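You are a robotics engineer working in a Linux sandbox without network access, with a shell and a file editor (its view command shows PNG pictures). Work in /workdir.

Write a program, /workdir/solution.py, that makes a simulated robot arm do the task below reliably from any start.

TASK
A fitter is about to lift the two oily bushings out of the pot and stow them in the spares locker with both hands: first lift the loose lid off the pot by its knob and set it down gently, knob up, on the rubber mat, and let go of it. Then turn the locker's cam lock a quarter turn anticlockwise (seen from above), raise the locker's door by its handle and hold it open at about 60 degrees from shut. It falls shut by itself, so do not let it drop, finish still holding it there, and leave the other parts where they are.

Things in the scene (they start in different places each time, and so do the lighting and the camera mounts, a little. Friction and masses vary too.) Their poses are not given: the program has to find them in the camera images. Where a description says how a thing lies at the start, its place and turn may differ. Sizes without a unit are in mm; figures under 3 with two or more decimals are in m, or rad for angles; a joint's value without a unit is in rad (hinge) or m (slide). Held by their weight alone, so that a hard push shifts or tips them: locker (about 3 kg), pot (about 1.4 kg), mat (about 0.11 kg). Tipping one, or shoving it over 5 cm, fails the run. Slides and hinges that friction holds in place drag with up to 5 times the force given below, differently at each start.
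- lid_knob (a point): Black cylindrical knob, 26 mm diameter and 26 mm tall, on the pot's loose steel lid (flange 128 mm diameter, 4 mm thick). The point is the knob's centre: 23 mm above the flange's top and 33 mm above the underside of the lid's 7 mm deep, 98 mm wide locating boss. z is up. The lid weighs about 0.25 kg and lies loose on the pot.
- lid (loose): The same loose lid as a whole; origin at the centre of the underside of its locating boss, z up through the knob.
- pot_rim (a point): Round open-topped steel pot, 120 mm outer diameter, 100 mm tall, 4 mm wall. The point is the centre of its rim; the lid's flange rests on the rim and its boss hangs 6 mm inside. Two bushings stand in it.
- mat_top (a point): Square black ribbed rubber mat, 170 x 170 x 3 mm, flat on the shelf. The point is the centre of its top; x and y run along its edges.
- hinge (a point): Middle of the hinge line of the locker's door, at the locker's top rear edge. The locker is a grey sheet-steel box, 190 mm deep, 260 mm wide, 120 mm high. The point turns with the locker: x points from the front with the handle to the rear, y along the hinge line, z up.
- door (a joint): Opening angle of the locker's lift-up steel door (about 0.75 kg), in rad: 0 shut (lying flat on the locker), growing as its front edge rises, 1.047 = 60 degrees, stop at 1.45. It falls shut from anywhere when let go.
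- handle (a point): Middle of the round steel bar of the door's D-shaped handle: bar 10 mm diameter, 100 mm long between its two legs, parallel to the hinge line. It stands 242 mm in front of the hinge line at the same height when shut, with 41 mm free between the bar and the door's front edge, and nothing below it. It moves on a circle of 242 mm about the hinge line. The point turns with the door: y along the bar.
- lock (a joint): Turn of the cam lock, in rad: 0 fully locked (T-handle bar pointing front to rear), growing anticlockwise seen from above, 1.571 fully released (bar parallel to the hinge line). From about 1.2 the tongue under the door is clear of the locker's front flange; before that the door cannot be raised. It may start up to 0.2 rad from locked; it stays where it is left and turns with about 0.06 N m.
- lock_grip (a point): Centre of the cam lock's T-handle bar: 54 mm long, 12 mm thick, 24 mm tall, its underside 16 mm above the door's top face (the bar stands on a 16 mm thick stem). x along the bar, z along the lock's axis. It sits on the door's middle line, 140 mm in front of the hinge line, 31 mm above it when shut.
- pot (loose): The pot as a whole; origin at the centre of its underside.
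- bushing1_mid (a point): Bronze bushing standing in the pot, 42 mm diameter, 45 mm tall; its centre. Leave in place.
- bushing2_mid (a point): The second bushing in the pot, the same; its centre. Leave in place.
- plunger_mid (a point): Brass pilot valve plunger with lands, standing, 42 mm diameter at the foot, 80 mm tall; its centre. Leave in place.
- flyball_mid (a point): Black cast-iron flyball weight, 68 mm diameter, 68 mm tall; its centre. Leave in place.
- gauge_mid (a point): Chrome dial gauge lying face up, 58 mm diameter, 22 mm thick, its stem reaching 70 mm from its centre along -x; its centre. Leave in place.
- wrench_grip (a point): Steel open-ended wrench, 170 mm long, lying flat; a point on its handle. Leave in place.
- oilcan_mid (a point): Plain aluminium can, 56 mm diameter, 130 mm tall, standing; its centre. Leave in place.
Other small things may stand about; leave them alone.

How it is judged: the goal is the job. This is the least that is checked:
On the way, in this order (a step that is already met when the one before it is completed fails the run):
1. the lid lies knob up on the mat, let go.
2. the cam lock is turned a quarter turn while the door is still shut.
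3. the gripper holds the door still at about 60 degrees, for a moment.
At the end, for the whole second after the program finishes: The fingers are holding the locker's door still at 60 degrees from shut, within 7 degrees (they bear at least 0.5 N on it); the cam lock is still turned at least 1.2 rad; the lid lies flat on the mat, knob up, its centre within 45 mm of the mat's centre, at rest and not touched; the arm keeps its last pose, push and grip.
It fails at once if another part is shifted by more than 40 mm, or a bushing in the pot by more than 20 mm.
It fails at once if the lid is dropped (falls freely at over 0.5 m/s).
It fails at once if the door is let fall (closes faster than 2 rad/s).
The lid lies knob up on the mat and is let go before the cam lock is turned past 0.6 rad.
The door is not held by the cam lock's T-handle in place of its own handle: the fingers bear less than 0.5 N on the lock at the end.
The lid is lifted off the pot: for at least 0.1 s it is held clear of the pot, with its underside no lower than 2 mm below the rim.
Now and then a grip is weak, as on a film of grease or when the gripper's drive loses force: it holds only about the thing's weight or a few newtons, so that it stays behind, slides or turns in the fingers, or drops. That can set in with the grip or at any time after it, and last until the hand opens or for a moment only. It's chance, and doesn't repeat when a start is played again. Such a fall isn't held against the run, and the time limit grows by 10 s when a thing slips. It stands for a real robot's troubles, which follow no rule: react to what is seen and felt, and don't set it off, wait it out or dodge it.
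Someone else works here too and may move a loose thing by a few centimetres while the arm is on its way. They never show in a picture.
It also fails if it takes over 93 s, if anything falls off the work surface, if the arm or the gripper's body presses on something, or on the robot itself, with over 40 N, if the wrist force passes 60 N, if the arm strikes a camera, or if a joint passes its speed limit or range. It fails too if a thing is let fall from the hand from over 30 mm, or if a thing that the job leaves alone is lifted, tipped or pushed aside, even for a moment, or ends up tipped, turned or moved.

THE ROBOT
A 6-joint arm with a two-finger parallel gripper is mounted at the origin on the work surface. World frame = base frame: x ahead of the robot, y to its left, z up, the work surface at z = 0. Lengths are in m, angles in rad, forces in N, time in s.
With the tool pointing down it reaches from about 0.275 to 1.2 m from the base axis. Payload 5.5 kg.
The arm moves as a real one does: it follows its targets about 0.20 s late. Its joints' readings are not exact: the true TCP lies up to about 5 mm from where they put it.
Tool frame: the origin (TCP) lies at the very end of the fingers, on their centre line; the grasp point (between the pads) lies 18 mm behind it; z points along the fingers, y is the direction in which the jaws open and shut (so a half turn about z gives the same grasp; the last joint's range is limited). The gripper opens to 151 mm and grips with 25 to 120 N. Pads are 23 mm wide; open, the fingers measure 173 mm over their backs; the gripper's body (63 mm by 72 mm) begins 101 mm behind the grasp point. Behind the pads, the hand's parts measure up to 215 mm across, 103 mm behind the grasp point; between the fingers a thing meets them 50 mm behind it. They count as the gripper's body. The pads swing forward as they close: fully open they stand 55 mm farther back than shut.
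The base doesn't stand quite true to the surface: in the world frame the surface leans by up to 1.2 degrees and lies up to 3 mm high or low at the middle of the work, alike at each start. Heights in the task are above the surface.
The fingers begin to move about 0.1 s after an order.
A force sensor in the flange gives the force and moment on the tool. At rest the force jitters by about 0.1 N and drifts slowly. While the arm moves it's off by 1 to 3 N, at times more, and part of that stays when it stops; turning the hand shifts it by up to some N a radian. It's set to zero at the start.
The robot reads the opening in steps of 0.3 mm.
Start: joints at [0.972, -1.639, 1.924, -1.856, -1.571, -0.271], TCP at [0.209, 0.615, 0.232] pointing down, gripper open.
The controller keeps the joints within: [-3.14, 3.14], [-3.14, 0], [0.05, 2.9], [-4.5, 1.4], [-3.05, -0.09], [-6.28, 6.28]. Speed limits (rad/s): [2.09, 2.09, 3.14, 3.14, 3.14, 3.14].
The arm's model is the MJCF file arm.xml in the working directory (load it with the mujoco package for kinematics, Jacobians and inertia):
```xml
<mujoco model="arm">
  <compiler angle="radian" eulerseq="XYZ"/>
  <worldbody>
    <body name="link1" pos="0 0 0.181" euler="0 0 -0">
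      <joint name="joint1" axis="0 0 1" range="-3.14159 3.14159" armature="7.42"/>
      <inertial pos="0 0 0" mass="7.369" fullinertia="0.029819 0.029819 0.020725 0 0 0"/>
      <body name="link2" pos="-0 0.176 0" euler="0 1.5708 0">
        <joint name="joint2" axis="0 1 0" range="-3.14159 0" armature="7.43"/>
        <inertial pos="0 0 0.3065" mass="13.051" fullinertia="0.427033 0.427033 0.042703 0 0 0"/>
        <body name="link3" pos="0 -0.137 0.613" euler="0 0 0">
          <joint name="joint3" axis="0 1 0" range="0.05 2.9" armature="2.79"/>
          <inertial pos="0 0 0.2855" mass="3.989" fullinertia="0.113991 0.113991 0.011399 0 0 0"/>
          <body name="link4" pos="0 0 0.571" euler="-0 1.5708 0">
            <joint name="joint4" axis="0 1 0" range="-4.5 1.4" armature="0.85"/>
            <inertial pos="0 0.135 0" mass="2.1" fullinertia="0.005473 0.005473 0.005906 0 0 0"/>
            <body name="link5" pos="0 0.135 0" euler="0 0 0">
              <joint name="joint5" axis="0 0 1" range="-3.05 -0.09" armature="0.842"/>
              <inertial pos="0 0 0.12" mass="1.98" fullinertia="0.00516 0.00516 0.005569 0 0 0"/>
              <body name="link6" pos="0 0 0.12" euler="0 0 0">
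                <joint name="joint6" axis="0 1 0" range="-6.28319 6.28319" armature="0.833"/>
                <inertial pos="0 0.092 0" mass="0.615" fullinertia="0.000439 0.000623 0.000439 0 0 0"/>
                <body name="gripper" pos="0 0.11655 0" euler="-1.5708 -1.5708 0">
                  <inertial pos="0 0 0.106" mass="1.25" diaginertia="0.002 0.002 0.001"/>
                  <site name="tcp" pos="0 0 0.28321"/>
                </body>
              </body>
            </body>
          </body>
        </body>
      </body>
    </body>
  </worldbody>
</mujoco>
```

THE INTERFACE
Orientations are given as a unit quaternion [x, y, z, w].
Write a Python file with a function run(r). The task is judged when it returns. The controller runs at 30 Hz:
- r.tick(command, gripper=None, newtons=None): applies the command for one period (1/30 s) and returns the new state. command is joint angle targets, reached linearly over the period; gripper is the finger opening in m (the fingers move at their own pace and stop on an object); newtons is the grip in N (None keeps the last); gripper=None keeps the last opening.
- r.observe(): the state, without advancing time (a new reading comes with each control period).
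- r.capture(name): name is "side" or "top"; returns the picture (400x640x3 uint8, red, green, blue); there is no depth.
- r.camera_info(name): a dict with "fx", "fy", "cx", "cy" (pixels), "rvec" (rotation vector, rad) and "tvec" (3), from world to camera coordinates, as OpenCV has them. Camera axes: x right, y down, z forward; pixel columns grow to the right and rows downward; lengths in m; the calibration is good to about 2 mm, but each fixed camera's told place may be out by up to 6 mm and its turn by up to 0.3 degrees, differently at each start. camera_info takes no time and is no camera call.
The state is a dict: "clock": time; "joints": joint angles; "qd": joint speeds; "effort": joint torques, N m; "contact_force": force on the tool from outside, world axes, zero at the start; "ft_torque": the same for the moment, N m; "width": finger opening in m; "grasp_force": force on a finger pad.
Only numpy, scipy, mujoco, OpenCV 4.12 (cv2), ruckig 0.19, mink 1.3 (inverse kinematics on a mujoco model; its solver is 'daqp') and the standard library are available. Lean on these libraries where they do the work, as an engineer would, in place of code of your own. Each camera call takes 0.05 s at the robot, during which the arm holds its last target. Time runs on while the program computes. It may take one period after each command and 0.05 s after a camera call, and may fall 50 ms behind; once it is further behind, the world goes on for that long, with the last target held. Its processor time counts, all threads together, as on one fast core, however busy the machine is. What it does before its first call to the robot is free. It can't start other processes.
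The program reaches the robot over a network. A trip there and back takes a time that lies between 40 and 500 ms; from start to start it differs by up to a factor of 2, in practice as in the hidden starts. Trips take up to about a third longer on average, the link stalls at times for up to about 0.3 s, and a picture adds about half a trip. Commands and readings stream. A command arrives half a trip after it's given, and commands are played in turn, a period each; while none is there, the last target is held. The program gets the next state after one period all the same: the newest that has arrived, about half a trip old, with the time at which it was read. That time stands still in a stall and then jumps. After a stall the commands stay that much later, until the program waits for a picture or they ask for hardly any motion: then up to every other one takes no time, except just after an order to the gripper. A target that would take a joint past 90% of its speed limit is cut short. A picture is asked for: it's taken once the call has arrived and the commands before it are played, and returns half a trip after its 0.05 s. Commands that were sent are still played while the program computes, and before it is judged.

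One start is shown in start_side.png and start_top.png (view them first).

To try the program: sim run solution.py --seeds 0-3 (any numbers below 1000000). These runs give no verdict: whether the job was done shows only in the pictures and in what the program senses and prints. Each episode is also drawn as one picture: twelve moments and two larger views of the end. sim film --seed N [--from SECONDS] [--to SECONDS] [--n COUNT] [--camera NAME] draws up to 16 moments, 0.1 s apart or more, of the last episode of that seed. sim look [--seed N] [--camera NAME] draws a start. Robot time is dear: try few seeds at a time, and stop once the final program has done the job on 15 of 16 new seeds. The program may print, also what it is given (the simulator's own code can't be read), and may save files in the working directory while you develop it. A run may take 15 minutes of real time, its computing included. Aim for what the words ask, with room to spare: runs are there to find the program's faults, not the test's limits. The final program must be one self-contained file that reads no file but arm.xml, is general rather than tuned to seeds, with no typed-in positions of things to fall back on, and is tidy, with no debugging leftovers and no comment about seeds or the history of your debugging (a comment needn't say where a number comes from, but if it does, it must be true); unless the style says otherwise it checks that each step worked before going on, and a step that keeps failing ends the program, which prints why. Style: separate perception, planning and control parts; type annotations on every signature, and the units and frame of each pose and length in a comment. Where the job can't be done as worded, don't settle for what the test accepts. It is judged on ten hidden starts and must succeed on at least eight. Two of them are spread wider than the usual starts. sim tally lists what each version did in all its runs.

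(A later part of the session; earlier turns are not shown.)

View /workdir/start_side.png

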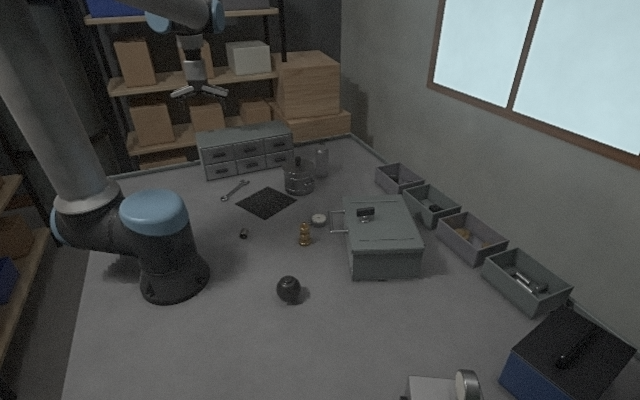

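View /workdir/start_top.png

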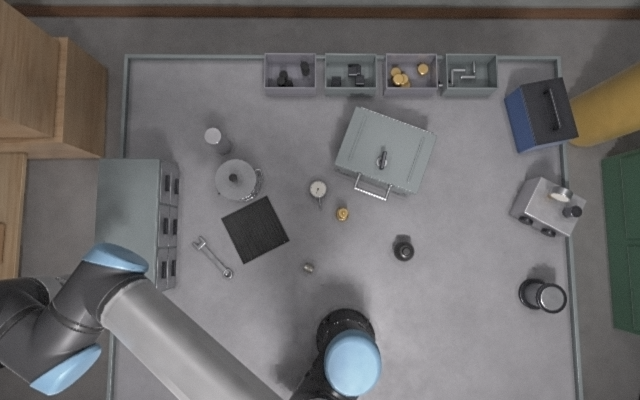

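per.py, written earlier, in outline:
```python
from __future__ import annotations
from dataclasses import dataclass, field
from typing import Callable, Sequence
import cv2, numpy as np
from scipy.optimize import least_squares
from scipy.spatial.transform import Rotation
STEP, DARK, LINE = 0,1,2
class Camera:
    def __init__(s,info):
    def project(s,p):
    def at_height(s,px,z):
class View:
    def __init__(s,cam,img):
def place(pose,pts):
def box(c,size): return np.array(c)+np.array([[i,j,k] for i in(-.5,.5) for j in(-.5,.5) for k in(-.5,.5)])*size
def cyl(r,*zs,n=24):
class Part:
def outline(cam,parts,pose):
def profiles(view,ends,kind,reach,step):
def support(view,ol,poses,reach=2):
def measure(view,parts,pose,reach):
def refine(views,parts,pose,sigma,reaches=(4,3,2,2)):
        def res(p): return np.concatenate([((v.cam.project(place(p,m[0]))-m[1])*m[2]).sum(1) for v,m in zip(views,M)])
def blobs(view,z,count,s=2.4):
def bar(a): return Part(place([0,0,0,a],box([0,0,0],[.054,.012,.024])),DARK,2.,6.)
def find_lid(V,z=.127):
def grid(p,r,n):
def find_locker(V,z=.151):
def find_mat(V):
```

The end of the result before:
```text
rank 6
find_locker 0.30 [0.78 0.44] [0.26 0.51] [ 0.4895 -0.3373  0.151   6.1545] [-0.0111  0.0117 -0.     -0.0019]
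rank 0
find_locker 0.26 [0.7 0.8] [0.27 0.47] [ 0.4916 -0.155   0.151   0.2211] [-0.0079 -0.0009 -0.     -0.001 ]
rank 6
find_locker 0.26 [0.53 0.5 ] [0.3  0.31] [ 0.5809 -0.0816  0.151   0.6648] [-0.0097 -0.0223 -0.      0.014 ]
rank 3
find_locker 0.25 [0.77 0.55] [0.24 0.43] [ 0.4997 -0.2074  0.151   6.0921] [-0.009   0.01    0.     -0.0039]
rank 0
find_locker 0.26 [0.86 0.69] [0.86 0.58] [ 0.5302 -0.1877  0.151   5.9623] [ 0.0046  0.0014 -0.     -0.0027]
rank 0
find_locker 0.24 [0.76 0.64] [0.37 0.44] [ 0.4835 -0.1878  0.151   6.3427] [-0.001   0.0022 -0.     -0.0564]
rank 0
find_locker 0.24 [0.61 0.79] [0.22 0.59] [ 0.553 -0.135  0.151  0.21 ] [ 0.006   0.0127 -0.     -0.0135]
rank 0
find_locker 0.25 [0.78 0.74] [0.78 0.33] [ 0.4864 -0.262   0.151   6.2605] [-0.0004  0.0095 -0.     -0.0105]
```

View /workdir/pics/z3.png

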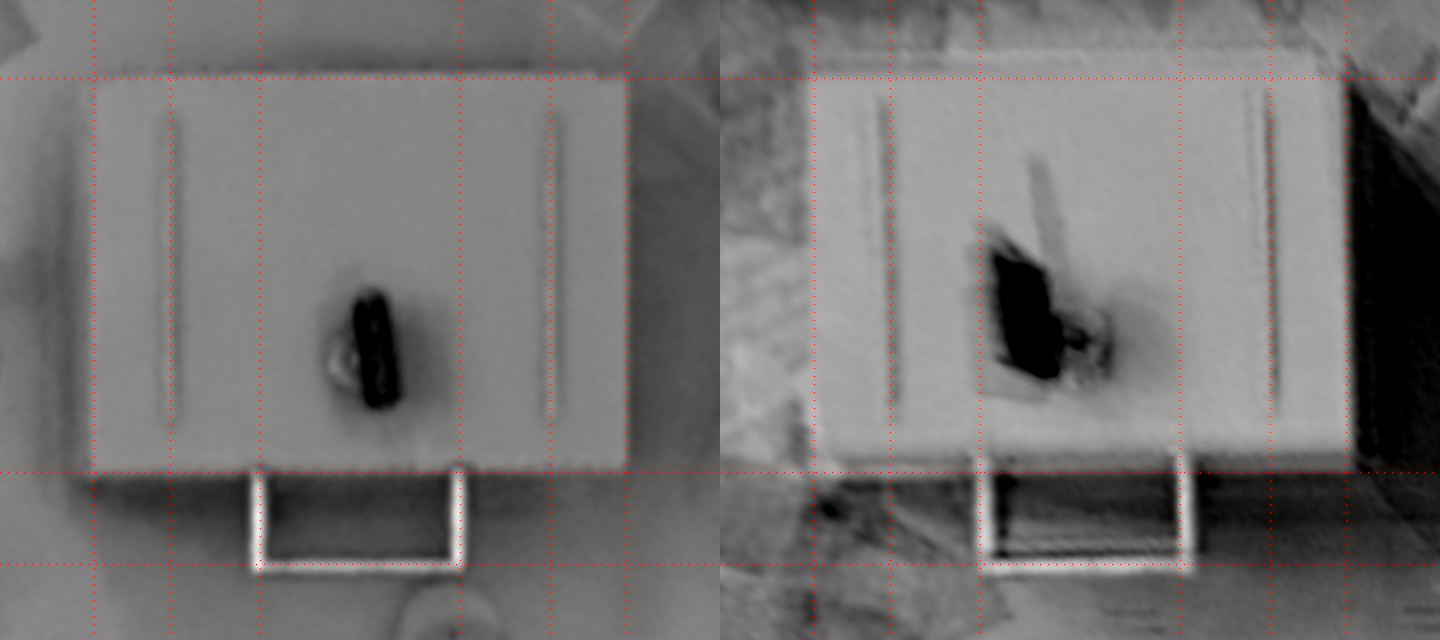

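```bash
cd /workdir; cat > arm0.py <<'E'
import mujoco, mink, ruckig, pickle, time
def Rdown(yaw): c,s=np.cos(yaw),np.sin(yaw); return np.array([[c,s,0],[s,-c,0],[0,0,-1.]])
class Arm:
    def __init__(s,r):
        s.m=mujoco.MjModel.from_xml_path('arm.xml'); s.cfg=mink.Configuration(s.m); s.d=mujoco.MjData(s.m)
        s.task=mink.FrameTask('tcp','site',1.,0.3); s.r=r; s.st=r.observe(); s.q=s.st['joints'].copy()
        p,R=s.fk(s.q); s.x=np.r_[p,np.arctan2(R[1,0],R[0,0])]; s.log=[]; s.pics=[]; s.w=.151; s.tag=''
    def fk(s,q):
        s.d.qpos[:]=q; mujoco.mj_kinematics(s.m,s.d); return s.d.site_xpos[0].copy(),s.d.site_xmat[0].reshape(3,3).copy()
    def go(s,x,w=None,n=None):
        s.cfg.update(s.q); s.task.set_target(mink.SE3.from_rotation_and_translation(mink.SO3.from_matrix(Rdown(x[3])),x[:3]))
        for _ in range(2): s.cfg.integrate_inplace(mink.solve_ik(s.cfg,[s.task],1.,'daqp',1e-9),1.)
        s.q=s.cfg.q.copy(); s.x=np.array(x); s.st=s.r.tick(s.q,w,n)
        if w is not None: s.w=w
        s.log.append((s.tag,s.x.copy(),s.w,s.fk(s.st['joints'])[0],s.st))
    def move(s,x,v=.3,w=None,stop=None):
        x0=s.x.copy(); d=np.array(x)-x0; L=max(np.linalg.norm(d[:3]),abs(d[3])*.2,1e-6)
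        i=ruckig.InputParameter(1); i.target_position=[L]; i.current_position=[0]; i.max_velocity=[v]; i.max_acceleration=[.8]; i.max_jerk=[5.]
        T=ruckig.Trajectory(1); ruckig.Ruckig(1).calculate(i,T)
        for t in np.arange(1/30,T.duration+1/30,1/30):
            s.go(x0+d*T.at_time(min(t,T.duration))[0][0]/L,w); w=None
            if stop and stop(): return True
    def wait(s,t,w=None,n=None):
        for _ in range(int(t*30)): s.go(s.x,w,n); w=n=None
    def snap(s):
        im=[s.r.capture(n) for n in('top','side')]; s.pics.append((s.tag,im,s.r.observe())); return im
E
cat > ex1_.py <<'E'
def run(r):
    A=Arm(r); info=[r.camera_info(n) for n in('top','side')]
    try:
        V=[View(Camera(i),im) for i,im in zip(info,A.snap())]
        lid=find_lid(V)[0][1]; lk=find_locker(V)[0][1]; print(A.x,lid,lk)
        lk[3]=(lk[3]+np.pi)%(2*np.pi)-np.pi
        y0=A.x[3]; k=np.pi*np.round(y0/np.pi); print(y0,k)
        A.tag='hov'; A.move([*lid[:2],.23,k],w=.05); A.move([*lid[:2],.165,k]); A.wait(.7); A.snap()
        A.move([*lid[:2],.165,k+1.3]); A.wait(.7); A.snap()
        A.wait(1,w=0.); A.snap()
        A.move([*lid[:2],.23,k+1.3]); A.move([.45,.0,.2,k]); A.wait(.7); A.snap()
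        A.move([*lk[:2],.19,k+lk[3]+.1],w=.04); A.wait(.7); A.snap()
        A.move([*lk[:2],.19,k+lk[3]+1.57],w=.04); A.wait(.7); A.snap()
        p=place(lk,np.array([[.07,0,0]]))[0]
        A.move([*p[:2],.19,k+lk[3]+.1],w=0); A.move([*p[:2],.14,k+lk[3]+.1]); A.wait(.7); A.snap()
        f0=A.st['contact_force'].copy(); A.tag='touch'
        A.move(A.x-[0,0,.03,0],.008,stop=lambda:A.st['contact_force'][2]-f0[2]>3); A.wait(1); A.snap()
        A.tag='up'; A.move(A.x+[0,0,.004,0],.004); A.move([*p[:2],.19,A.x[3]]); A.move([*lk[:2],.19,A.x[3]],w=.04); A.wait(.3)
        A.move([*lk[:2],.14,A.x[3]],.1); A.wait(.7); A.tag='close'; f0=A.st['contact_force'].copy()
        for w in np.arange(.04,.0,-.0004):
            A.go(A.x,w,25)
            if np.linalg.norm(A.st['contact_force']-f0)>3: break
        A.wait(1); A.snap(); A.tag='open'; A.wait(1,.04)
    finally:
        pickle.dump((info,A.log,A.pics),open('data/e_%d.pkl'%time.time_ns(),'wb'))
E
(sed '/^if __name__/,$d' per.py; cat arm0.py ex1_.py) > ex1.py; time sim run ex1.py --seeds 0-1; ls data pics
```

```text
seed 0: stopped at 23.62 s: the force at the wrist passed 60 N (23.62 s, 0.24 s of it while the program computed)
  peaks (forces smoothed over 0.04 s; joint_speed as a share of its limit): {'wrist_N': 60.08, 'joint_speed': 0.51}
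  printed:
    rank 0
    [0.20928329 0.61537911 0.23199237 1.24303266] [4.24402909e-01 3.59794416e-01 1.26999209e-01 4.72928770e-10] [ 0.49156369 -0.15502235  0.15101557  0.22113302]
    1.2430326593138115 0.0
seed 1: ran (32.47 s, 0.25 s of it while the program computed)
  peaks (forces smoothed over 0.04 s; joint_speed as a share of its limit): {'wrist_N': 42.1, 'joint_speed': 0.51}
  printed:
    rank 7
    [0.20928291 0.61540732 0.23200283 1.24299657] [3.57716628e-01 3.01498979e-01 1.26999428e-01 7.90064074e-10] [ 0.58073    -0.08172735  0.15101179  0.66396855]
    1.242996568222801 0.0
seed 0 drawn, picture: /workdir/pics/film_10_0.png
seed 1 drawn, picture: /workdir/pics/film_10_1.png
2 run
data:
e_1799223908616151450.pkl
e_1799223923430536088.pkl
g_1799223580559866393.pkl
g_1799223581053661028.pkl
g_1799223581212369746.pkl
g_1799223581943126048.pkl
g_1799223587621429231.pkl
g_1799223588197928571.pkl
g_1799223588779350218.pkl
g_1799223588991846508.pkl

pics:
all_side.png
all_top.png
film_10_0.png
film_10_1.png
look_1.png
look_2.png
look_3.png
look_4.png
z1.png
z2.png
z3.png

real	0m53.370s
user	0m0.042s
sys	0m0.004s
```

```bash
cd /workdir; cat > lg.py <<'E'
import pickle,sys,numpy as np
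np.set_printoptions(precision=2,suppress=True,linewidth=200,floatmode='fixed')
info,log,pics=pickle.load(open(sys.argv[1],'rb'))
for i,(t,x,w,p,s) in enumerate(log):
    if t in sys.argv[3:] and i%int(sys.argv[2])==0: print(t,'%.2f'%s['clock'],x[:3]*1e3,(p-x[:3])*1e3,'%.1f %.1f %.1f'%(w*1e3,s['width']*1e3,s['grasp_force']),s['contact_force'],s['ft_torque'])
E
f=($(ls data/e_*)); python lg.py ${f[0]} 1 touch | tail -32; echo; python lg.py ${f[1]} 2 touch up | sed -n '15,75p';python lg.py ${f[1]} 2 close open
cat > v4.py <<'E'
from per import *
import pickle,sys,mujoco
m=mujoco.MjModel.from_xml_path('arm.xml'); d=mujoco.MjData(m)
info,log,pics=pickle.load(open(sys.argv[1],'rb'))
cams=[Camera(i) for i in info]; T=[]
for t,im,s in pics[1:9]:
    d.qpos[:]=s['joints']; mujoco.mj_kinematics(m,d); p=d.site_xpos[0]
    col=[]
    for c,i in zip(cams,im):
        u=c.project(p); k=5; A=np.array([[k,0,200-k*u[0]],[0,k,200-k*u[1]]]); o=cv2.warpAffine(i,A,(400,400),flags=cv2.INTER_CUBIC); cv2.circle(o,(200,200),2,(255,0,0),-1); col.append(o)
    T.append(np.vstack(col))
while len(T)<8: T.append(T[0]*0)
cv2.imwrite(sys.argv[2],np.vstack([np.hstack(T[:4]),np.hstack(T[4:])])[...,::-1])
E
python v4.py ${f[1]} pics/z1.png;python v4.py ${f[0]} pics/z2.png
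```

View /workdir/pics/z1.png

View /workdir/pics/z2.png

View /workdir/pics/film_10_1.png

```text
touch 22.48 [ 559.86 -139.67  130.45] [-0.03  0.03  3.39] 0.0 0.0 0.0 [ 5.18 -3.87  0.43] [-0.15 -0.17 -0.04]
touch 22.52 [ 559.86 -139.67  130.19] [-0.02  0.01  3.60] 0.0 0.0 0.0 [ 5.13 -3.17  0.51] [-0.14 -0.18 -0.05]
touch 22.56 [ 559.86 -139.67  129.92] [ 0.01 -0.01  3.77] 0.0 0.0 0.0 [ 5.34 -3.88  0.39] [-0.14 -0.17 -0.05]
touch 22.58 [ 559.86 -139.67  129.65] [ 0.00 -0.01  3.93] 0.0 0.0 0.0 [ 5.26 -3.53  0.33] [-0.13 -0.17 -0.05]
touch 22.61 [ 559.86 -139.67  129.39] [ 0.03 -0.02  4.12] 0.0 0.0 0.0 [ 4.66 -3.61  0.45] [-0.15 -0.17 -0.05]
touch 22.63 [ 559.86 -139.67  129.12] [ 0.00 -0.04  4.23] 0.0 0.0 0.0 [ 5.07 -3.86  0.13] [-0.13 -0.18 -0.06]
touch 22.68 [ 559.86 -139.67  128.85] [ 0.02 -0.02  4.21] 0.0 -0.0 0.0 [ 5.35 -3.81  0.22] [-0.14 -0.18 -0.05]
touch 22.71 [ 559.86 -139.67  128.59] [0.01 0.01 4.29] 0.0 0.0 0.0 [ 5.70 -3.54  0.37] [-0.13 -0.18 -0.04]
touch 22.75 [ 559.86 -139.67  128.32] [0.02 0.00 4.28] 0.0 0.0 0.0 [ 5.35 -3.55  0.13] [-0.13 -0.18 -0.06]
touch 22.77 [ 559.86 -139.67  128.05] [-0.01 -0.02  4.42] 0.0 0.0 0.0 [ 5.17 -3.82  0.49] [-0.14 -0.16 -0.06]
touch 22.82 [ 559.86 -139.67  127.79] [0.00 0.01 4.30] 0.0 0.0 0.0 [ 5.68 -3.07 -0.18] [-0.12 -0.16 -0.03]
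touch 22.84 [ 559.86 -139.67  127.52] [ 0.02 -0.01  4.41] 0.0 0.0 0.0 [ 5.64 -3.47  0.14] [-0.15 -0.18 -0.05]
touch 22.88 [ 559.86 -139.67  127.25] [-0.00 -0.01  4.32] 0.0 0.0 0.0 [ 5.39 -3.33  0.17] [-0.12 -0.19 -0.04]
touch 22.93 [ 559.86 -139.67  126.99] [-0.00  0.00  4.28] 0.0 0.0 0.0 [ 5.28 -3.26  0.73] [-0.13 -0.18 -0.03]
touch 22.96 [ 559.86 -139.67  126.72] [ 0.01 -0.02  4.28] 0.0 0.0 0.0 [ 4.63 -3.25  0.09] [-0.12 -0.19 -0.06]
touch 22.98 [ 559.86 -139.67  126.45] [-0.01 -0.01  4.34] 0.0 0.0 0.0 [ 4.94 -3.73  0.12] [-0.15 -0.17 -0.06]
touch 23.02 [ 559.86 -139.67  126.19] [ 0.05 -0.05  4.41] 0.0 0.0 3.3 [ 2.79 -3.27  7.10] [ 0.01  0.66 -0.04]
touch 23.05 [ 559.86 -139.67  126.19] [ 0.11 -0.12  4.35] 0.0 0.0 6.4 [-1.02 -1.90 13.33] [ 0.69  2.09 -0.02]
touch 23.08 [ 559.86 -139.67  126.19] [ 0.14 -0.18  4.26] 0.0 0.0 9.2 [-3.97 -0.32 18.45] [1.28 3.29 0.01]
touch 23.12 [ 559.86 -139.67  126.19] [ 0.16 -0.19  4.21] 0.0 0.0 12.0 [-6.74  0.97 23.99] [1.84 4.48 0.02]
touch 23.14 [ 559.86 -139.67  126.19] [ 0.23 -0.26  4.16] 0.0 0.0 12.7 [-6.20  1.29 25.47] [1.85 4.17 0.00]
touch 23.18 [ 559.86 -139.67  126.19] [ 0.40 -0.31  4.09] 0.0 0.0 14.1 [-6.93  1.18 28.03] [1.92 4.27 0.01]
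touch 23.22 [ 559.86 -139.67  126.19] [ 0.56 -0.40  4.03] 0.0 0.0 15.7 [-7.22  1.85 31.33] [2.09 4.53 0.01]
touch 23.26 [ 559.86 -139.67  126.19] [ 0.78 -0.53  4.02] 0.0 0.0 17.6 [-8.00  2.09 35.37] [ 2.30  4.80 -0.01]
touch 23.28 [ 559.86 -139.67  126.19] [ 0.88 -0.56  3.96] 0.0 0.0 18.8 [-8.59  2.18 37.62] [ 2.42  4.96 -0.01]
touch 23.32 [ 559.86 -139.67  126.19] [ 1.07 -0.70  3.95] 0.0 0.0 20.4 [-8.97  3.03 40.69] [ 2.57  5.22 -0.03]
touch 23.34 [ 559.86 -139.67  126.19] [ 1.18 -0.74  3.91] 0.0 0.0 21.5 [-9.18  3.19 42.93] [ 2.71  5.36 -0.01]
touch 23.38 [ 559.86 -139.67  126.19] [ 1.39 -0.87  3.85] 0.0 0.0 23.5 [-10.19   3.55  46.81] [ 2.90  5.67 -0.03]
touch 23.41 [ 559.86 -139.67  126.19] [ 1.47 -0.92  3.80] 0.0 0.0 24.7 [-10.87   3.94  49.37] [ 3.02  5.83 -0.06]
touch 23.45 [ 559.86 -139.67  126.19] [ 1.69 -1.01  3.76] 0.0 0.0 26.4 [-11.55   4.32  52.71] [ 3.20  6.06 -0.06]
touch 23.48 [ 559.86 -139.67  126.19] [ 1.80 -1.09  3.76] 0.0 0.0 27.1 [-11.44   4.13  53.98] [ 3.25  6.12 -0.06]
touch 23.52 [ 559.86 -139.67  126.19] [ 1.95 -1.18  3.74] 0.0 0.0 27.9 [-12.09   5.28  55.68] [ 3.35  6.27 -0.07]

touch 21.73 [635.86 -38.59 132.32] [ 0.00 -0.00  2.89] 0.0 -0.0 0.0 [-2.32 -1.37  0.89] [-0.02  0.02  0.01]
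touch 21.81 [635.86 -38.59 131.79] [-0.01 -0.00  2.75] 0.0 0.0 0.0 [-1.90 -0.98  0.77] [-0.02  0.01  0.01]
touch 21.88 [635.86 -38.59 131.25] [-0.01 -0.01  2.74] 0.0 0.0 0.0 [-1.93 -1.03  0.43] [-0.02  0.02  0.00]
touch 21.94 [635.86 -38.59 130.72] [-0.01  0.01  2.74] 0.0 0.0 0.0 [-2.14 -1.04  0.29] [-0.03  0.02  0.01]
touch 22.01 [635.86 -38.59 130.19] [-0.01  0.01  2.74] 0.0 0.0 0.0 [-1.93 -0.76 -0.05] [-0.02  0.01 -0.01]
touch 22.07 [635.86 -38.59 129.65] [-0.02  0.00  2.74] 0.0 -0.0 0.0 [-1.80 -0.81  0.39] [-0.02  0.02  0.00]
touch 22.13 [635.86 -38.59 129.12] [ 0.06 -0.05  2.88] 0.0 -0.0 2.9 [-3.50 -0.76  5.87] [-0.10  0.67  0.01]
touch 22.20 [635.86 -38.59 129.12] [ 0.18 -0.15  2.72] 0.0 0.0 8.1 [-9.91  0.19 16.62] [0.49 3.05 0.02]
touch 22.27 [635.86 -38.59 129.12] [ 0.27 -0.21  2.59] 0.0 0.0 13.8 [-15.86   1.51  27.57] [1.11 5.49 0.04]
touch 22.33 [635.86 -38.59 129.12] [ 0.59 -0.27  2.54] 0.0 0.0 15.1 [-15.25   1.93  30.55] [1.14 5.08 0.04]
touch 22.41 [635.86 -38.59 129.12] [ 0.91 -0.36  2.50] 0.0 0.0 17.6 [-16.33   2.54  35.09] [1.40 5.48 0.01]
touch 22.48 [635.86 -38.59 129.12] [ 1.09 -0.38  2.43] 0.0 0.0 18.7 [-16.56   2.94  37.38] [ 1.47  5.68 -0.00]
touch 22.54 [635.86 -38.59 129.12] [ 1.23 -0.43  2.44] 0.0 0.0 19.2 [-17.02   3.10  38.71] [ 1.53  5.79 -0.02]
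touch 22.61 [635.86 -38.59 129.12] [ 1.28 -0.45  2.45] 0.0 0.0 19.4 [-17.06   2.90  39.13] [ 1.55  5.85 -0.00]
touch 22.68 [635.86 -38.59 129.12] [ 1.30 -0.46  2.45] 0.0 0.0 19.6 [-17.15   2.95  39.39] [ 1.54  5.87 -0.00]
touch 22.74 [635.86 -38.59 129.12] [ 1.32 -0.47  2.44] 0.0 0.0 19.6 [-17.34   2.63  39.20] [ 1.54  5.88 -0.02]
touch 22.81 [635.86 -38.59 129.12] [ 1.32 -0.48  2.44] 0.0 0.0 19.6 [-17.11   3.11  39.36] [ 1.56  5.90 -0.01]
touch 22.88 [635.86 -38.59 129.12] [ 1.31 -0.46  2.43] 0.0 0.0 19.7 [-17.25   3.10  39.58] [ 1.55  5.90 -0.01]
touch 22.94 [635.86 -38.59 129.12] [ 1.33 -0.49  2.44] 0.0 0.0 19.7 [-17.19   3.25  39.21] [ 1.56  5.89 -0.00]
touch 23.01 [635.86 -38.59 129.12] [ 1.36 -0.47  2.47] 0.0 0.0 19.7 [-17.18   2.97  39.45] [ 1.55  5.90 -0.01]
touch 23.07 [635.86 -38.59 129.12] [ 1.32 -0.44  2.42] 0.0 0.0 19.7 [-17.28   3.35  39.67] [ 1.56  5.90 -0.02]
touch 23.14 [635.86 -38.59 129.12] [ 1.35 -0.47  2.46] 0.0 0.0 19.7 [-17.35   3.20  39.66] [1.58 5.87 0.00]
up 23.75 [635.86 -38.59 129.27] [ 1.34 -0.45  2.30] 0.0 0.0 19.7 [-17.37   3.17  39.48] [ 1.57  5.89 -0.01]
up 23.82 [635.86 -38.59 129.54] [ 1.35 -0.48  2.03] 0.0 0.0 19.7 [-17.64   3.06  39.76] [ 1.57  5.89 -0.00]
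up 23.88 [635.86 -38.59 129.81] [ 1.35 -0.46  1.76] 0.0 0.0 19.7 [-17.34   3.09  39.51] [ 1.57  5.89 -0.01]
up 23.95 [635.86 -38.59 130.07] [ 1.34 -0.45  1.49] 0.0 0.0 19.3 [-16.92   3.34  38.86] [ 1.53  5.77 -0.01]
up 24.02 [635.86 -38.59 130.34] [ 1.30 -0.49  1.25] 0.0 0.0 18.0 [-15.48   2.80  35.98] [ 1.38  5.22 -0.01]
up 24.08 [635.86 -38.59 130.61] [ 1.29 -0.43  1.01] 0.0 0.0 16.0 [-13.27   2.10  32.19] [ 1.18  4.33 -0.01]
up 24.15 [635.86 -38.59 130.87] [ 1.24 -0.41  0.78] 0.0 0.0 13.8 [-10.79   1.37  27.75] [ 0.92  3.33 -0.02]
up 24.22 [635.86 -38.59 131.14] [ 1.20 -0.41  0.56] 0.0 0.0 11.6 [-8.51  1.35 23.52] [ 0.71  2.37 -0.00]
up 24.28 [635.86 -38.59 131.41] [ 1.18 -0.40  0.36] 0.0 0.0 9.4 [-6.05  0.51 19.27] [ 0.53  1.41 -0.02]
up 24.34 [635.86 -38.59 131.67] [ 1.14 -0.36  0.16] 0.0 0.0 7.6 [-3.89  0.03 15.53] [ 0.35  0.64 -0.00]
up 24.42 [635.86 -38.59 131.94] [ 1.11 -0.32 -0.03] 0.0 0.0 5.4 [-1.69 -0.08 11.21] [ 0.19 -0.24 -0.00]
up 24.48 [635.86 -38.59 132.21] [ 1.01 -0.29 -0.25] 0.0 0.0 3.7 [ 0.13 -0.38  7.78] [ 0.06 -0.88 -0.00]
up 24.55 [635.86 -38.59 132.47] [ 0.93 -0.23 -0.42] 0.0 0.0 2.3 [ 1.35 -0.38  4.74] [ 0.08 -1.34 -0.00]
up 24.62 [635.86 -38.59 132.74] [ 0.79 -0.17 -0.65] 0.0 0.0 1.4 [ 0.60 -0.93  2.90] [-0.12 -1.08  0.00]
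up 24.68 [635.86 -38.59 133.01] [ 0.54 -0.16 -0.87] 0.0 0.0 0.9 [-0.39 -0.98  2.16] [-0.16 -0.65 -0.01]
up 24.74 [635.86 -38.59 133.12] [ 0.33 -0.09 -0.96] 0.0 0.0 0.4 [-0.87 -0.80  1.02] [-0.11 -0.26  0.01]
up 24.81 [635.86 -38.59 133.37] [ 0.11 -0.04 -1.11] 0.0 0.0 0.0 [-1.55 -0.59  0.37] [-0.02 -0.01 -0.02]
up 24.88 [635.86 -38.59 135.10] [ 0.02 -0.00 -2.66] 0.0 0.0 0.0 [-2.15 -0.76  0.13] [-0.02  0.02  0.02]
up 24.95 [635.86 -38.59 139.73] [ 0.02 -0.01 -7.01] 0.0 -0.0 0.0 [-1.98 -0.67  0.10] [-0.02  0.01  0.01]
up 25.02 [635.86 -38.59 147.65] [  0.01  -0.00 -14.75] 0.0 0.0 0.0 [-1.79 -1.02  0.13] [-0.02  0.00  0.00]
up 25.08 [635.86 -38.59 157.60] [ -0.05  -0.01 -24.42] 0.0 0.0 0.0 [-1.38 -0.47  0.14] [-0.02  0.01  0.01]
up 25.15 [635.86 -38.59 168.10] [ -0.12   0.05 -33.91] 0.0 0.0 0.0 [-1.59 -0.65 -0.38] [-0.01  0.02  0.01]
up 25.22 [635.86 -38.59 177.69] [ -0.21   0.07 -40.85] 0.0 0.0 0.0 [-1.72 -0.44 -0.92] [-0.01  0.02  0.00]
up 25.28 [635.86 -38.59 184.87] [ -0.23   0.05 -43.10] 0.0 0.0 0.0 [-1.52 -0.83 -0.85] [-0.02  0.00  0.00]
up 25.34 [635.86 -38.59 188.67] [ -0.19   0.06 -40.76] 0.0 0.0 0.0 [-2.24 -0.85 -1.07] [-0.01  0.02 -0.00]
up 25.42 [635.86 -38.59 189.90] [  0.01  -0.02 -32.28] 0.0 -0.0 0.0 [-2.61 -0.26  0.43] [-0.03  0.02  0.01]
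up 25.48 [635.86 -38.59 190.00] [  0.15  -0.08 -23.30] 0.0 -0.0 0.0 [-2.09 -1.50 -0.21] [-0.01  0.03  0.02]
up 25.55 [635.66 -38.74 190.00] [  0.46   0.03 -15.06] 40.0 -0.0 0.0 [-1.60 -1.61 -0.71] [-0.04  0.00  0.00]
up 25.61 [634.30 -39.81 190.00] [ 1.92  1.08 -9.33] 40.0 0.0 0.0 [-1.71 -0.56  0.99] [-0.03  0.00  0.01]
up 25.68 [630.65 -42.67 190.00] [ 5.57  3.96 -4.56] 40.0 0.0 0.0 [-1.55 -1.05  0.39] [-0.02  0.02 -0.02]
up 25.75 [624.25 -47.67 190.00] [11.85  8.98 -2.28] 40.0 1.4 0.0 [-1.76 -0.62 -0.03] [-0.01  0.02  0.00]
up 25.82 [615.77 -54.31 190.00] [20.06 15.49 -1.16] 40.0 11.7 0.0 [-2.06 -0.33  0.05] [ 0.00 -0.04 -0.00]
up 25.88 [606.36 -61.67 190.00] [28.60 22.25 -0.58] 40.0 22.4 0.0 [-1.17 -0.07 -0.32] [ 0.05 -0.07 -0.00]
up 25.95 [597.19 -68.85 190.00] [35.62 27.77 -0.25] 40.0 33.0 0.0 [-0.69  0.35  0.91] [ 0.09 -0.12  0.02]
up 26.01 [589.42 -74.93 190.00] [39.93 31.16 -0.17] 40.0 39.6 0.0 [-1.12  0.12  0.48] [ 0.09 -0.15  0.01]
up 26.08 [584.12 -79.08 190.00] [38.58 30.10 -0.08] 40.0 40.1 0.0 [0.41 0.31 0.27] [ 0.07 -0.09  0.00]
up 26.15 [581.52 -81.11 190.00] [33.73 26.20  0.01] 40.0 40.1 0.0 [-1.27 -1.11 -0.54] [ 0.03 -0.05  0.00]
up 26.22 [580.77 -81.70 190.00] [26.29 20.30  0.08] 40.0 40.1 0.0 [-1.06 -0.74 -0.09] [-0.02  0.02 -0.00]
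up 26.28 [580.73 -81.73 190.00] [18.39 14.11  0.09] 40.0 40.1 0.0 [-1.83 -1.55 -0.34] [-0.08  0.10 -0.01]
close 28.15 [580.73 -81.73 140.00] [ 0.22 -0.14  0.24] 39.6 40.1 0.5 [-0.90 -1.11  1.60] [-0.33 -0.27  0.01]
close 28.22 [580.73 -81.73 140.00] [ 0.20 -0.16  0.21] 38.8 40.1 0.5 [-1.27 -1.07  1.48] [-0.35 -0.27  0.01]
close 28.28 [580.73 -81.73 140.00] [ 0.20 -0.13  0.20] 38.0 40.1 0.5 [-0.98 -1.34  1.56] [-0.33 -0.27  0.01]
close 28.35 [580.73 -81.73 140.00] [ 0.20 -0.16  0.21] 37.2 40.1 0.5 [-1.16 -1.34  1.60] [-0.34 -0.27  0.00]
close 28.42 [580.73 -81.73 140.00] [ 0.27 -0.18  0.25] 36.4 39.6 1.3 [-0.10 -2.63  1.70] [-0.81 -0.69  0.00]
close 28.48 [580.73 -81.73 140.00] [ 0.40 -0.35  0.35] 35.6 38.8 2.2 [ 0.89 -4.03  1.63] [-1.31 -1.11  0.03]
close 28.55 [580.73 -81.73 140.00] [ 0.58 -0.48  0.50] 35.6 37.9 3.1 [ 1.91 -5.70  1.06] [-1.85 -1.61  0.04]
close 28.62 [580.73 -81.73 140.00] [ 0.66 -0.59  0.56] 35.6 37.1 3.3 [ 2.39 -5.52  1.09] [-1.98 -1.70  0.03]
close 28.68 [580.73 -81.73 140.00] [ 0.71 -0.63  0.62] 35.6 36.3 3.3 [ 2.24 -5.20  1.54] [-2.00 -1.69  0.02]
close 28.75 [580.73 -81.73 140.00] [ 0.74 -0.68  0.68] 35.6 35.8 2.9 [ 2.04 -5.22  1.97] [-1.77 -1.48  0.04]
close 28.81 [580.73 -81.73 140.00] [ 0.73 -0.64  0.65] 35.6 35.8 3.0 [ 2.04 -5.66  2.04] [-1.86 -1.53  0.02]
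close 28.88 [580.73 -81.73 140.00] [ 0.74 -0.64  0.66] 35.6 35.8 3.0 [ 1.85 -5.47  1.86] [-1.84 -1.53  0.02]
close 28.95 [580.73 -81.73 140.00] [ 0.74 -0.63  0.67] 35.6 35.8 3.0 [ 2.06 -5.16  2.00] [-1.86 -1.52  0.02]
close 29.02 [580.73 -81.73 140.00] [ 0.77 -0.64  0.69] 35.6 35.8 3.0 [ 2.04 -5.38  1.92] [-1.85 -1.54  0.02]
close 29.08 [580.73 -81.73 140.00] [ 0.76 -0.63  0.69] 35.6 35.8 3.0 [ 2.11 -5.44  2.12] [-1.86 -1.54  0.01]
close 29.15 [580.73 -81.73 140.00] [ 0.76 -0.62  0.67] 35.6 35.8 3.0 [ 2.14 -5.20  1.76] [-1.84 -1.55  0.01]
close 29.22 [580.73 -81.73 140.00] [ 0.74 -0.65  0.67] 35.6 35.8 3.0 [ 1.96 -5.35  2.09] [-1.83 -1.54  0.02]
close 29.28 [580.73 -81.73 140.00] [ 0.73 -0.63  0.65] 35.6 35.8 3.0 [ 2.18 -5.14  1.77] [-1.84 -1.53  0.02]
close 29.34 [580.73 -81.73 140.00] [ 0.75 -0.65  0.69] 35.6 35.8 3.0 [ 1.78 -5.41  1.70] [-1.85 -1.53  0.03]
close 29.42 [580.73 -81.73 140.00] [ 0.76 -0.64  0.68] 35.6 35.8 3.0 [ 1.86 -5.12  1.96] [-1.84 -1.54  0.02]
close 29.48 [580.73 -81.73 140.00] [ 0.75 -0.65  0.67] 35.6 35.8 3.0 [ 1.97 -5.24  1.85] [-1.85 -1.53  0.02]
open 30.07 [580.73 -81.73 140.00] [ 0.73 -0.67  0.65] 40.0 35.8 3.0 [ 1.96 -5.41  1.96] [-1.84 -1.53  0.02]
open 30.14 [580.73 -81.73 140.00] [ 0.73 -0.63  0.66] 40.0 35.8 3.0 [ 1.78 -5.36  1.87] [-1.85 -1.51  0.01]
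open 30.20 [580.73 -81.73 140.00] [ 0.73 -0.63  0.66] 40.0 35.8 3.0 [ 1.87 -5.37  1.69] [-1.86 -1.55  0.03]
open 30.26 [580.73 -81.73 140.00] [ 0.69 -0.62  0.63] 40.0 37.1 0.1 [-1.75 -1.68  1.08] [-0.19 -0.10  0.00]
open 30.34 [580.73 -81.73 140.00] [ 0.06 -0.07  0.09] 40.0 39.9 0.0 [-2.13 -0.53 -0.21] [-0.01  0.03  0.00]
open 30.40 [580.73 -81.73 140.00] [0.00 0.01 0.01] 40.0 40.1 0.0 [-1.86 -0.48 -0.05] [-0.02  0.00 -0.01]
open 30.47 [580.73 -81.73 140.00] [-0.02 -0.01 -0.03] 40.0 40.1 0.0 [-1.76 -0.68  0.16] [-0.02 -0.01  0.03]
open 30.54 [580.73 -81.73 140.00] [0.01 0.00 0.01] 40.0 40.1 0.0 [-1.83 -0.78  0.24] [-0.03  0.02  0.01]
open 30.61 [580.73 -81.73 140.00] [ 0.00 -0.02  0.00] 40.0 40.1 0.0 [-2.14 -0.37  0.43] [-0.01  0.02  0.00]
open 30.67 [580.73 -81.73 140.00] [-0.01  0.01 -0.01] 40.0 40.1 0.0 [-1.83 -0.74  0.08] [0.00 0.01 0.01]
open 30.74 [580.73 -81.73 140.00] [-0.01 -0.00 -0.02] 40.0 40.1 0.0 [-2.10 -0.60  0.23] [-0.03  0.02  0.01]
open 30.81 [580.73 -81.73 140.00] [ 0.01 -0.00 -0.01] 40.0 40.1 0.0 [-2.03 -0.68  0.37] [-0.02  0.02  0.01]
open 30.88 [580.73 -81.73 140.00] [0.01 0.01 0.00] 40.0 40.1 0.0 [-1.92 -0.59  0.18] [-0.01  0.02  0.00]
open 30.94 [580.73 -81.73 140.00] [ 0.00 -0.00  0.01] 40.0 40.1 0.0 [-2.08 -0.49 -0.20] [-0.02  0.01  0.00]
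open 31.01 [580.73 -81.73 140.00] [ 0.01  0.01 -0.01] 40.0 40.1 0.0 [-2.03 -0.70  0.29] [-0.01  0.02  0.00]
```

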